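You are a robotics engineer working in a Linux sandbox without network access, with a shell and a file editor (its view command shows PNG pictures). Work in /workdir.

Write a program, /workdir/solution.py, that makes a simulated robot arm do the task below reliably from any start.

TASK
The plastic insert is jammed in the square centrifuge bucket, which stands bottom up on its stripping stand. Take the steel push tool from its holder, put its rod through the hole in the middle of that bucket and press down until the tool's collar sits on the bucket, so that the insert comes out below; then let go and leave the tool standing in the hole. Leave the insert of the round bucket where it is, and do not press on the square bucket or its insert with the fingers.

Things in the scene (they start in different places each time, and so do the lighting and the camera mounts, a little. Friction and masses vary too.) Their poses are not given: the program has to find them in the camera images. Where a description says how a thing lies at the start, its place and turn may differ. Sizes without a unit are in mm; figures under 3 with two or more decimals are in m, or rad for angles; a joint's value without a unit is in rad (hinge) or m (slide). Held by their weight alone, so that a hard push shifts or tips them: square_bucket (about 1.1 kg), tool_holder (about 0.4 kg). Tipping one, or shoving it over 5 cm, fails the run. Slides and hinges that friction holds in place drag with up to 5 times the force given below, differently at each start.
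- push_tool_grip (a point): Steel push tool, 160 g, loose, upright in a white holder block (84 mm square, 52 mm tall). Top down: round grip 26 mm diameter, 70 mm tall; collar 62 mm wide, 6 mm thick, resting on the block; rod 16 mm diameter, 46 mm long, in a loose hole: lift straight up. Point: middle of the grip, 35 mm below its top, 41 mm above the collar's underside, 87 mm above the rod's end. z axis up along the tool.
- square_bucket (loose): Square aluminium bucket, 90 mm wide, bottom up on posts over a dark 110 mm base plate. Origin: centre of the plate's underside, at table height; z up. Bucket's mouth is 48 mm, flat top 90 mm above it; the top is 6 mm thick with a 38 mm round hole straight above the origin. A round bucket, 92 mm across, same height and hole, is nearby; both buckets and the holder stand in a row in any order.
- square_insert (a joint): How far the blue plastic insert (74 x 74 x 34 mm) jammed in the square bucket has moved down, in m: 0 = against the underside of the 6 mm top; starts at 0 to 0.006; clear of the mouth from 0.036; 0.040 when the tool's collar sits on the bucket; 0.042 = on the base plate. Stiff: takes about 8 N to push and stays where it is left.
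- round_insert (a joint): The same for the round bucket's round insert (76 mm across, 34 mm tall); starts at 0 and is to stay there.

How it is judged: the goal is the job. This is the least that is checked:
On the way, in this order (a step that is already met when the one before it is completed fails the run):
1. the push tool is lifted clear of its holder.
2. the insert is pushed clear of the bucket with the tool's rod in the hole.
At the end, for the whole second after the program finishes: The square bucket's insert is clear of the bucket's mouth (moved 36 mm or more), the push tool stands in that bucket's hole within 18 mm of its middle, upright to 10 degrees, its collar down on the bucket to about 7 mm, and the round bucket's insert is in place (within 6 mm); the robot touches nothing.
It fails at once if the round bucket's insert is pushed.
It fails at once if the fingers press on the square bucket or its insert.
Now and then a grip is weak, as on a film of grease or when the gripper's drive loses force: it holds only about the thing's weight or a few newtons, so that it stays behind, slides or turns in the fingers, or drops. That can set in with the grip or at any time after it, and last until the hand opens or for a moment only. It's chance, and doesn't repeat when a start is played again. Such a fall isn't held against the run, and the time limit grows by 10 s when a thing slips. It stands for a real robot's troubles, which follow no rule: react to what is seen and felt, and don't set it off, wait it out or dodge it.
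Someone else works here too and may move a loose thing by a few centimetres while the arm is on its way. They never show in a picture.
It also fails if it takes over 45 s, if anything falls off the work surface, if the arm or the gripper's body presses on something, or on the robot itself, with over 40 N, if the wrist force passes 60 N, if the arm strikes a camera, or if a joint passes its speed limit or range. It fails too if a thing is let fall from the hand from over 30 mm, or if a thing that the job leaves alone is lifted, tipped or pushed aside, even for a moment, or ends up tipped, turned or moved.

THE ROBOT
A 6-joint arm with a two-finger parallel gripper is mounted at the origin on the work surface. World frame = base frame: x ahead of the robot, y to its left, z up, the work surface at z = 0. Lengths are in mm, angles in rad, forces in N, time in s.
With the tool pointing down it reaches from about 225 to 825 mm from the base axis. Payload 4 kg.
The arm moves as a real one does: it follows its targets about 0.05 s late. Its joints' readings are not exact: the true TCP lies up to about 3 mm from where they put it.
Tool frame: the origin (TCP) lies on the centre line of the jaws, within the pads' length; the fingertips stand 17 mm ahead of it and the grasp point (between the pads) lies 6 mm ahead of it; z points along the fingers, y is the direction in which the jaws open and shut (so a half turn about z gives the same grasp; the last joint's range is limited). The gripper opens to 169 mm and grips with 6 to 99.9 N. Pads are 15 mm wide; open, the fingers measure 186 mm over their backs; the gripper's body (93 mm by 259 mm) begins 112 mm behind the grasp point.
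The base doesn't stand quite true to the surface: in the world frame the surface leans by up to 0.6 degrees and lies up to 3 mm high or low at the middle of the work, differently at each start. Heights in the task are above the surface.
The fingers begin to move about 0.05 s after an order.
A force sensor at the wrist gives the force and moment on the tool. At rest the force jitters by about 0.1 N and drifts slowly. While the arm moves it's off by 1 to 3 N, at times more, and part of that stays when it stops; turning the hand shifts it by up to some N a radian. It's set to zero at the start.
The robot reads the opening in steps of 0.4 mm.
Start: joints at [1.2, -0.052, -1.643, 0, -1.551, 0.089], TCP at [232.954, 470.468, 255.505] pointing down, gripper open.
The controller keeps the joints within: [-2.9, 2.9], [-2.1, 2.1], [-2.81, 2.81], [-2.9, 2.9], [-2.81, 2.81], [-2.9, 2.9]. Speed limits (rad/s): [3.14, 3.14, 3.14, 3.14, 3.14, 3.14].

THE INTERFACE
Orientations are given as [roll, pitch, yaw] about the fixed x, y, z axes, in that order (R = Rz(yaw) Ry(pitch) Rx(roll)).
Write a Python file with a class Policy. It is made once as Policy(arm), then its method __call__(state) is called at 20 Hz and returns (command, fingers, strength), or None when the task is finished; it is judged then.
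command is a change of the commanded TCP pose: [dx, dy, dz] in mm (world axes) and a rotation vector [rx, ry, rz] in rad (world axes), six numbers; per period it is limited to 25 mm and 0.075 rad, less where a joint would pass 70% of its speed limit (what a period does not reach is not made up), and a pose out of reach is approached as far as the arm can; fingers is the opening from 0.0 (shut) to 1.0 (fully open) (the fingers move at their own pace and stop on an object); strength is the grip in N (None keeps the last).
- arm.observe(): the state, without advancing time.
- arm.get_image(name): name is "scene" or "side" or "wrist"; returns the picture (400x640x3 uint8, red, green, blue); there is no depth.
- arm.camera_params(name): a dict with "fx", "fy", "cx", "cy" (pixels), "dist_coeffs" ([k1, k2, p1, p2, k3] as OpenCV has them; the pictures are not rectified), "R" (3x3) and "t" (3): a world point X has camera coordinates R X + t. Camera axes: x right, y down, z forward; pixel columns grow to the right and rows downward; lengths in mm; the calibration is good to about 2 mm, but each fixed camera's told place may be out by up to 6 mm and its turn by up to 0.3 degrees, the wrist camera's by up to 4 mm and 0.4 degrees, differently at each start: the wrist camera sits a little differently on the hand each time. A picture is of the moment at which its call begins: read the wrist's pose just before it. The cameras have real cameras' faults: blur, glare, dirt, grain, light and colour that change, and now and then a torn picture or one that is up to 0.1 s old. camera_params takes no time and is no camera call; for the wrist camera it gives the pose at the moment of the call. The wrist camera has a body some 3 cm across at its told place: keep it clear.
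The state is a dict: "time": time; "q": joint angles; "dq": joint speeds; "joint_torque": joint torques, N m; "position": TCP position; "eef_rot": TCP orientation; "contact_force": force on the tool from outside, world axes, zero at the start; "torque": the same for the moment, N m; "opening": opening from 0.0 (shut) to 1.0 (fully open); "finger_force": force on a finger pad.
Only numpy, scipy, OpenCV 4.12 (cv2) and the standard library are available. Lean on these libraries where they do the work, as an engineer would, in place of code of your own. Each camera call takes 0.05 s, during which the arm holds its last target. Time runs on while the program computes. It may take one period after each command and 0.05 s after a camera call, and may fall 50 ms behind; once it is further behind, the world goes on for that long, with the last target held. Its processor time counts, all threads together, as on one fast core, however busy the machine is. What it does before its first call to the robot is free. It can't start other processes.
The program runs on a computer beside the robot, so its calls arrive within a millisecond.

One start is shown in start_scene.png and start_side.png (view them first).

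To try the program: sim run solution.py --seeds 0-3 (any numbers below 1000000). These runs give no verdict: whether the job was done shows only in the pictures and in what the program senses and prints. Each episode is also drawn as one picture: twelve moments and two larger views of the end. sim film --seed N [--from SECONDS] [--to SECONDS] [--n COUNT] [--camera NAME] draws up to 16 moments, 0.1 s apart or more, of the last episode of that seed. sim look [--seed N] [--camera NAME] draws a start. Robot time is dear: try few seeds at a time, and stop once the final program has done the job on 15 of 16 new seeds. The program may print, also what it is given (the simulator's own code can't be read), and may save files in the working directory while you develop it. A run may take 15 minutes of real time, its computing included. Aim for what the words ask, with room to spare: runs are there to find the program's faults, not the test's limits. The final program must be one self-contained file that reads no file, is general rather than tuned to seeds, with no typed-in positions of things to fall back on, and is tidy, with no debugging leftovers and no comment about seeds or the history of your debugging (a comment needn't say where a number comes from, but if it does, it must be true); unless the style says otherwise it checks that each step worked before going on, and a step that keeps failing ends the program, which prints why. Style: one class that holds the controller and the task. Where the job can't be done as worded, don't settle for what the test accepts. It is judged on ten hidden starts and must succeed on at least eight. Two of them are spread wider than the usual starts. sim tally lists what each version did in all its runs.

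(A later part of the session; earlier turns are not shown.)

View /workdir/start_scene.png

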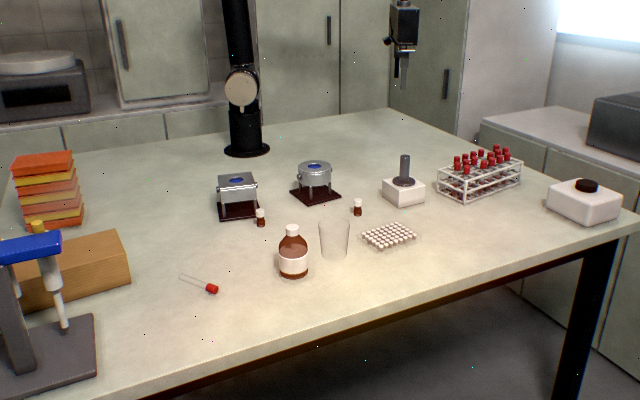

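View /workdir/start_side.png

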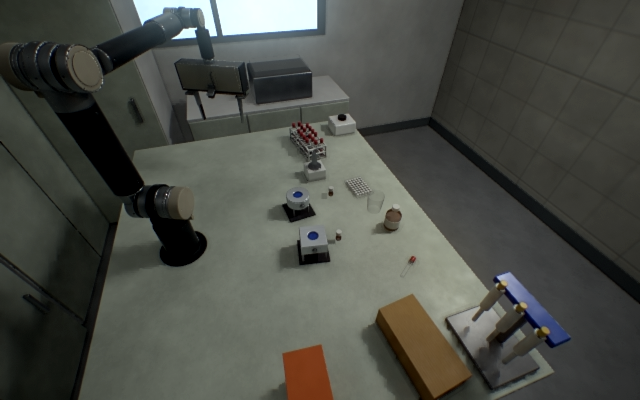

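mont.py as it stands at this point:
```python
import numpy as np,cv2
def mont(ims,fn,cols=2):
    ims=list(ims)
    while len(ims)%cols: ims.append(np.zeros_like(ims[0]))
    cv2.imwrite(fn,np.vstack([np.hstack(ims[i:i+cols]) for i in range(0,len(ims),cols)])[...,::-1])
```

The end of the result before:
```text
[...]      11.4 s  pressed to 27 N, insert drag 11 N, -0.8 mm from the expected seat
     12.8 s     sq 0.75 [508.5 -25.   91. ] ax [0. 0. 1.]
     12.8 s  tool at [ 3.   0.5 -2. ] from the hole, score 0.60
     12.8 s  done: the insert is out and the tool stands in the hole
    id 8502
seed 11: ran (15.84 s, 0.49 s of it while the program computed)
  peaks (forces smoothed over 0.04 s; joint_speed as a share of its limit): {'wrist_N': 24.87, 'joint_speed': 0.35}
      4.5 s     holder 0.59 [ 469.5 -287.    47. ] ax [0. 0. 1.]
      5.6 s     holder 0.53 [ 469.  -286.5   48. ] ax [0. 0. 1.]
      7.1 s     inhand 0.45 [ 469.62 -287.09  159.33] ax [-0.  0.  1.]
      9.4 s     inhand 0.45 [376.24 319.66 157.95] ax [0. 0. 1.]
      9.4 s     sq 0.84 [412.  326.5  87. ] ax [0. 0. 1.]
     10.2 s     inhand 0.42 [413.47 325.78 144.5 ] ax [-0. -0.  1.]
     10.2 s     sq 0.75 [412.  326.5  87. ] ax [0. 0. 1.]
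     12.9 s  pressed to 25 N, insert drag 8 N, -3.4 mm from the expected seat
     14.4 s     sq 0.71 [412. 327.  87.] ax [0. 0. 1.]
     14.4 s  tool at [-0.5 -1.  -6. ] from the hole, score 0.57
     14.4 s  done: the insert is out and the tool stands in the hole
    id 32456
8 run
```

```bash
cd /workdir; cat > inj.py <<'E'

Dev=Policy
class Policy(Dev):
    t0=None
    def bring_to_hole(s):
        if s.t0 is None: s.t0=s.state['time']+DELAY(s)
        yield from super().bring_to_hole()
    def __call__(s,st):
        r=super().__call__(st)
        if r is not None and s.t0 is not None and s.t0<st['time']<s.t0+DUR: r=(r[0],GAP/169,6)
        return r
E
(cat solution.py devtail.py; echo "DELAY=lambda s:0.5;DUR=0.35;GAP=29"; cat inj.py) > devi.py;  sim run devi.py --seeds 0,2,4,10 | grep -v -e '^ *printed' -e shifts  | cut -c1-230
```

```text
seed 0: ran (26.41 s, 2.06 s of it while the program computed)
  peaks (forces smoothed over 0.04 s; joint_speed as a share of its limit): {'wrist_N': 25.01, 'joint_speed': 0.46}
      4.4 s     holder 0.60 [510.5 235.   54. ] ax [0. 0. 1.]
      5.5 s     holder 0.54 [510.5 234.   54. ] ax [0. 0. 1.]
      6.9 s     inhand 0.40 [510.88 234.18 159.11] ax [-0. -0.  1.]
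      7.9 s  attempt 1: the tool slipped out of the fingers
      9.7 s     loose 0.50 [458.86  70.28  36.  ] ax [ 0.02 -0.98 -0.21]
      9.7 s     loose 0.36 [608.86 -32.72  36.  ] ax [-0.98  0.2  -0.07]
      9.7 s     loose 0.23 [521.5 209.   55. ] ax [-0.06 -0.04  1.  ]
      9.7 s  tool found at [459.  70.  36.], axis [ 0.02 -0.98 -0.21], score 0.50
     13.8 s     loose 0.48 [459.86  72.28  31.  ] ax [ 0.02 -0.97 -0.25]
     14.9 s     loose 0.34 [458.86  72.28  32.  ] ax [ 0.02 -0.96 -0.29]
     16.4 s     inhand 0.18 [460.02  72.22 158.36] ax [ 0.02 -0.96 -0.29]
     19.5 s     inhand 0.20 [531.44  17.02 158.16] ax [-0. -0.  1.]
     19.5 s     sq 0.37 [557.5  -7.5  90. ] ax [0. 0. 1.]
     20.4 s     inhand 0.21 [556.86 -10.45 147.21] ax [0. 0. 1.]
     20.4 s     sq 0.39 [557.5  -8.   91. ] ax [0. 0. 1.]
     23.4 s  pressed to 27 N, insert drag 12 N, -1.1 mm from the expected seat
     24.9 s     sq 0.47 [556.5 -11.5  93. ] ax [0. 0. 1.]
     24.9 s  tool at [ 0.  7. -1.] from the hole, score 0.60
     24.9 s  done: the insert is out and the tool stands in the hole
    id 7445
seed 2: ran (25.64 s, 1.89 s of it while the program computed)
  peaks (forces smoothed over 0.04 s; joint_speed as a share of its limit): {'wrist_N': 26.46, 'joint_speed': 0.7}; upsets: ['square_bucket was moved 19 mm at 7.5 s']
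      4.2 s     holder 0.74 [480.  14.  51.] ax [0. 0. 1.]
      5.3 s     holder 0.65 [480.  14.  50.] ax [0. 0. 1.]
      6.8 s     inhand 0.45 [480.06  13.22 158.19] ax [0. 0. 1.]
      7.8 s  attempt 1: the tool slipped out of the fingers
      9.5 s     loose 0.52 [435.35 287.06  34.  ] ax [ 0.96  0.12 -0.26]
      9.5 s     loose 0.33 [648.35 145.06  35.  ] ax [-0.97  0.2  -0.13]
      9.5 s     loose 0.28 [599. 199.  99.] ax [ 0.04 -0.04  1.  ]
      9.5 s  tool found at [435. 287.  34.], axis [ 0.96  0.12 -0.26], score 0.52
     12.7 s     loose 0.56 [434.35 289.06  31.  ] ax [ 0.96  0.12 -0.24]
     13.8 s     loose 0.37 [434.35 289.06  31.  ] ax [ 0.96  0.12 -0.24]
     15.3 s     inhand 0.28 [434.91 288.44 158.73] ax [ 0.96  0.12 -0.24]
     18.2 s     inhand 0.28 [552.87 203.48 160.09] ax [ 0.01 -0.    1.  ]
     18.2 s     sq 0.36 [604.5 195.5  92. ] ax [0. 0. 1.]
     19.1 s     inhand 0.23 [602.99 194.01 148.51] ax [0.01 0.   1.  ]
     19.1 s     sq 0.36 [605.  194.5  92. ] ax [0. 0. 1.]
     22.6 s  pressed to 28 N, insert drag 12 N, -2.7 mm from the expected seat
     24.2 s     sq 0.43 [604.5 194.   90. ] ax [0. 0. 1.]
     24.2 s  tool at [2. 0. 0.] from the hole, score 0.56
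     24.2 s  done: the insert is out and the tool stands in the hole
    id 32460
seed 4: ran (38.44 s, 3.09 s of it while the program computed)
  peaks (forces smoothed over 0.04 s; joint_speed as a share of its limit): {'wrist_N': 24.93, 'joint_speed': 0.46}
      4.2 s     holder 0.75 [676.   3.  52.] ax [0. 0. 1.]
      5.3 s     holder 0.59 [676.    2.5  53. ] ax [0. 0. 1.]
      6.8 s     inhand 0.52 [675.39   2.84 157.05] ax [0. 0. 1.]
      7.8 s  attempt 1: the tool slipped out of the fingers
      9.5 s     loose 0.59 [574.33 -36.2   29.  ] ax [-0.64 -0.73 -0.25]
      9.5 s     loose 0.30 [578. 172.  97.] ax [ 0.06 -0.04  1.  ]
      9.5 s     loose 0.35 [628.33 155.8   33.  ] ax [-0.99  0.14 -0.03]
      9.5 s  tool found at [574. -36.  29.], axis [-0.64 -0.73 -0.25], score 0.59
     14.5 s     loose 0.56 [576.33 -32.2   31.  ] ax [-0.64 -0.73 -0.25]
     15.4 s  attempt 2: the hand met something (26 N)
     19.8 s     loose 0.52 [572.33 -35.2   29.  ] ax [-0.64 -0.73 -0.23]
     19.8 s     loose 0.52 [572.33 -35.2   29.  ] ax [-0.64 -0.73 -0.23]
     19.8 s     loose 0.52 [572.33 -35.2   29.  ] ax [-0.64 -0.73 -0.23]
     19.8 s  tool found at [572. -35.  29.], axis [-0.64 -0.73 -0.23], score 0.52
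     24.8 s     loose 0.58 [575.33 -34.2   32.  ] ax [-0.64 -0.73 -0.25]
     25.9 s     loose 0.41 [576.33 -32.2   30.  ] ax [-0.64 -0.73 -0.23]
     26.6 s     loose 0.42 [577.33 -31.2   29.  ] ax [-0.64 -0.73 -0.23]
     28.0 s     inhand 0.26 [576.89 -30.36 157.07] ax [-0.65 -0.73 -0.23]
     31.4 s     inhand 0.25 [546.86 189.41 157.96] ax [ 0. -0.  1.]
     31.4 s     sq 0.42 [576.  166.5  92. ] ax [0. 0. 1.]
     32.2 s     inhand 0.27 [576.71 165.06 150.16] ax [-0.  0.  1.]
     32.2 s     sq 0.40 [576.5 164.5  93. ] ax [0. 0. 1.]
     35.4 s  pressed to 26 N, insert drag 11 N, -5.7 mm from the expected seat
     36.9 s     sq 0.58 [576.5 164.5  92. ] ax [0. 0. 1.]
     36.9 s  tool at [-2.5  6.5  1. ] from the hole, score 0.60
     36.9 s  done: the insert is out and the tool stands in the hole
    id 89075
seed 10: ran (25.9 s, 8.05 s of it while the program computed)
  peaks (forces smoothed over 0.04 s; joint_speed as a share of its limit): {'wrist_N': 4.15, 'joint_speed': 0.32}
      4.2 s     holder 0.67 [499.5 127.   53. ] ax [0. 0. 1.]
      5.3 s     holder 0.56 [498.5 126.5  52. ] ax [0. 0. 1.]
      6.8 s     inhand 0.47 [499.03 126.11 159.13] ax [-0. -0.  1.]
      7.8 s  attempt 1: the tool slipped out of the fingers
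      9.5 s     loose 0.29 [522. -28.  88.] ax [-0.08  0.06  1.  ]
      9.5 s     loose 0.40 [560.76 -39.24  32.  ] ax [-0.99  0.1  -0.05]
      9.5 s     loose 0.42 [462.76  46.76  29.  ] ax [-0.6   0.77 -0.21]
      9.5 s  tool found at [463.  47.  29.], axis [-0.6   0.77 -0.21], score 0.42
      9.5 s  attempt 2: there is no room for the hand where the tool fell
     12.9 s     loose 0.43 [463.76  46.76  30.  ] ax [-0.62  0.76 -0.21]
     12.9 s     loose 0.42 [463.76  46.76  30.  ] ax [-0.62  0.76 -0.2 ]
     12.9 s     loose 0.29 [558.76 -57.24  18.  ] ax [-0.95  0.17 -0.25]
     12.9 s  tool found at [464.  47.  30.], axis [-0.62  0.76 -0.21], score 0.43
     12.9 s  attempt 3: there is no room for the hand where the tool fell
     16.1 s     loose 0.42 [463.76  46.76  30.  ] ax [-0.62  0.76 -0.21]
     16.1 s     loose 0.25 [508.5 124.5  48. ] ax [-0.02  0.02  1.  ]
     16.1 s     loose 0.43 [463.76  46.76  31.  ] ax [-0.61  0.77 -0.21]
     16.1 s  tool found at [464.  47.  31.], axis [-0.61  0.77 -0.21], score 0.43
     16.1 s  attempt 4: there is no room for the hand where the tool fell
     19.6 s     loose 0.41 [463.76  46.76  30.  ] ax [-0.62  0.76 -0.21]
     19.6 s     loose 0.25 [508.5 124.5  48. ] ax [-0.02  0.02  1.  ]
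     19.6 s     loose 0.42 [463.76  46.76  30.  ] ax [-0.61  0.77 -0.21]
     19.6 s  tool found at [464.  47.  30.], axis [-0.61  0.77 -0.21], score 0.42
     19.6 s  attempt 5: there is no room for the hand where the tool fell
     22.9 s     loose 0.41 [463.76  46.76  30.  ] ax [-0.62  0.76 -0.21]
     22.9 s     loose 0.25 [508.5 124.5  48. ] ax [-0.02  0.02  1.  ]
     22.9 s     loose 0.42 [463.76  46.76  30.  ] ax [-0.61  0.77 -0.21]
     22.9 s  tool found at [464.  47.  30.], axis [-0.61  0.77 -0.21], score 0.42
     22.9 s  attempt 6: there is no room for the hand where the tool fell
     22.9 s  stopped after 6 attempts: there is no room for the hand where the tool fell
    id 8502
seed 0 drawn, picture: /workdir/pics/film_37_0.png
seed 2 drawn, picture: /workdir/pics/film_37_2.png
seed 4 drawn, picture: /workdir/pics/film_37_4.png
seed 10 drawn, picture: /workdir/pics/film_37_10.png
4 run
```

View /workdir/pics/film_37_10.png

```bash
cd /workdir; sim film --seed 4 --from 13 --to 36 --n 16 --camera side; cat > show.py <<'E'
import sys,pickle,numpy as np,cv2,solution as S
from mont import mont
from scipy.spatial.transform import Rotation as Rot
class Fake:
    def observe(s): return s.shot[1]
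    def camera_params(s,n): return s.shot[2]
    def get_image(s,n): return s.shot[3]
def load(i):
    D=pickle.load(open('d/run%s.pkl'%i,'rb'));a=Fake();P=S.Policy(a);P.camera_shift=D['shift'];P.state=D['log'][-1]
    def views(k):
        o=[]
        for sh in D['shots'][k-3:k]:
            a.shot=sh;v=P.view(sh[0]);v.shot=sh;o.append(v)
        return o
    return D,P,views
def pic(P,vs,items):
    o=[]
    for v in vs:
        c=v.shot[2];K=np.array([[c['fx'],0,c['cx']],[0,c['fy'],c['cy']],[0,0,1.]])
        im=cv2.undistort(v.shot[3],K,np.array(c['dist_coeffs'],float)).astype(float)
        im=np.clip(255*(im/np.percentile(im,99))**.7,0,255).astype('uint8')
        sc=1.5 if v.name=='wrist' else 4
        h=v.projection@(items[0][1][:3,3]-v.eye);u0=h[:2]/h[2]
        M=np.array([[sc,0,250-sc*u0[0]],[0,sc,200-sc*u0[1]]]);im=cv2.warpAffine(im,M,(500,400),flags=cv2.INTER_CUBIC)
        for shape,pose in items:
            p,_=P.outline(shape,pose[:3,:3].T@(v.eye-pose[:3,3]));h=(p@pose[:3,:3].T+pose[:3,3]-v.eye)@v.projection.T
            for u in (h/h[:,2:])@M.T: cv2.circle(im,(int(round(u[0])),int(round(u[1]))),1,(255,0,0),-1)
        o.append(im)
    return o
if __name__=='__main__':
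    D,P,views=load(sys.argv[1]);o=[]
    for i in sys.argv[2:]:
        tag,k,shape,sc,pose=D['ev'][int(i)];print(tag,sc);o+=pic(P,views(k),[(shape,pose)])
    mont(o,'m.png',3)
E
python3 show.py 89075 6 11 14 16
```

View /workdir/m.png

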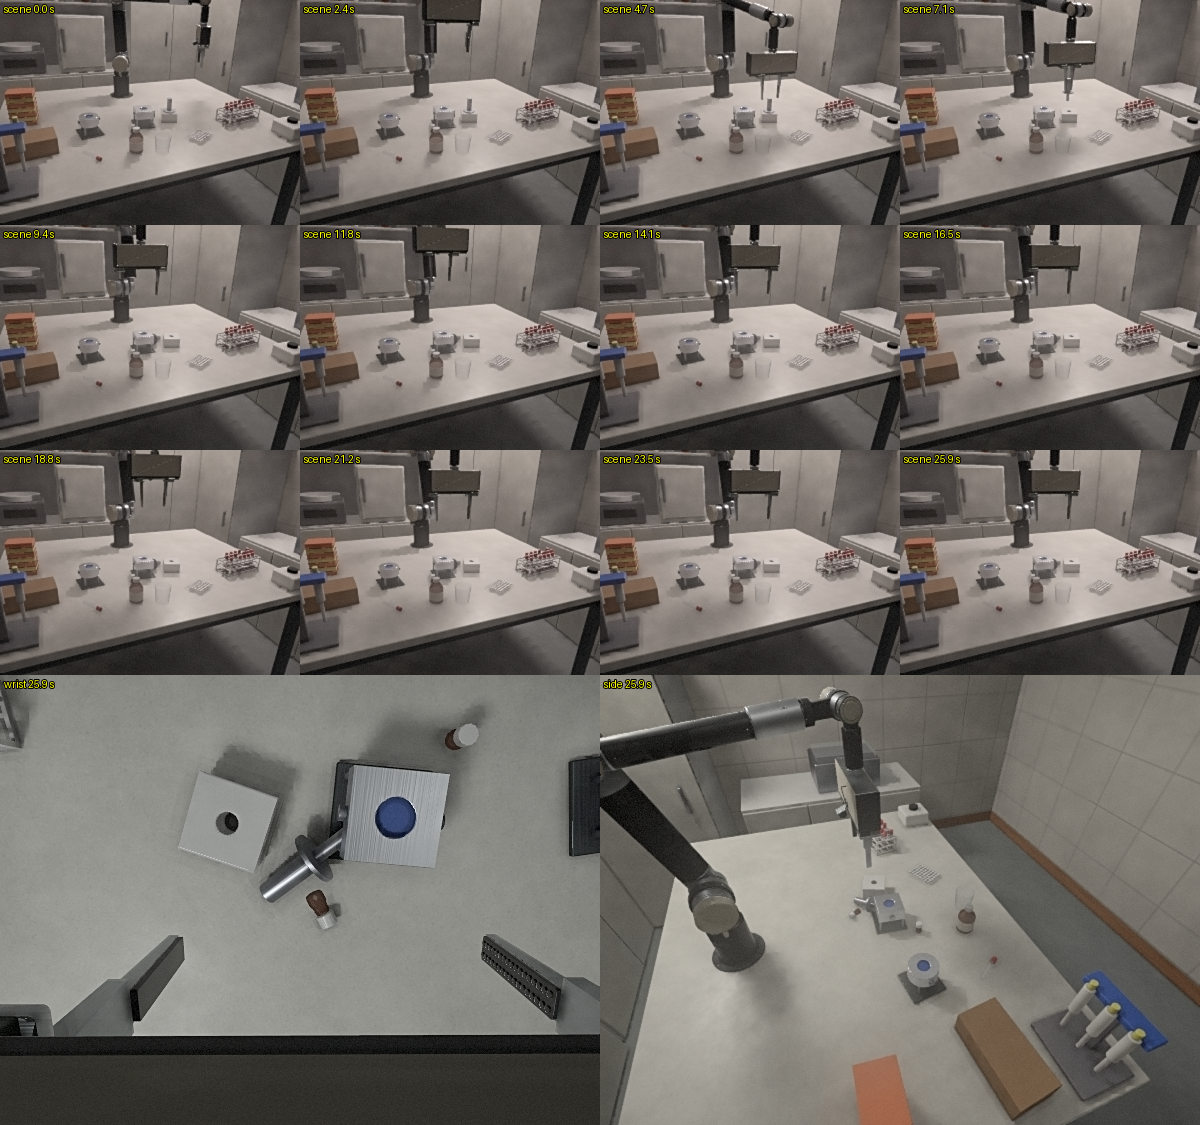

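```text
picture: /workdir/pics/part_0_4.png
loose 0.5595783
loose 0.40654534
inhand 0.24813795
inhand 0.2687255
```

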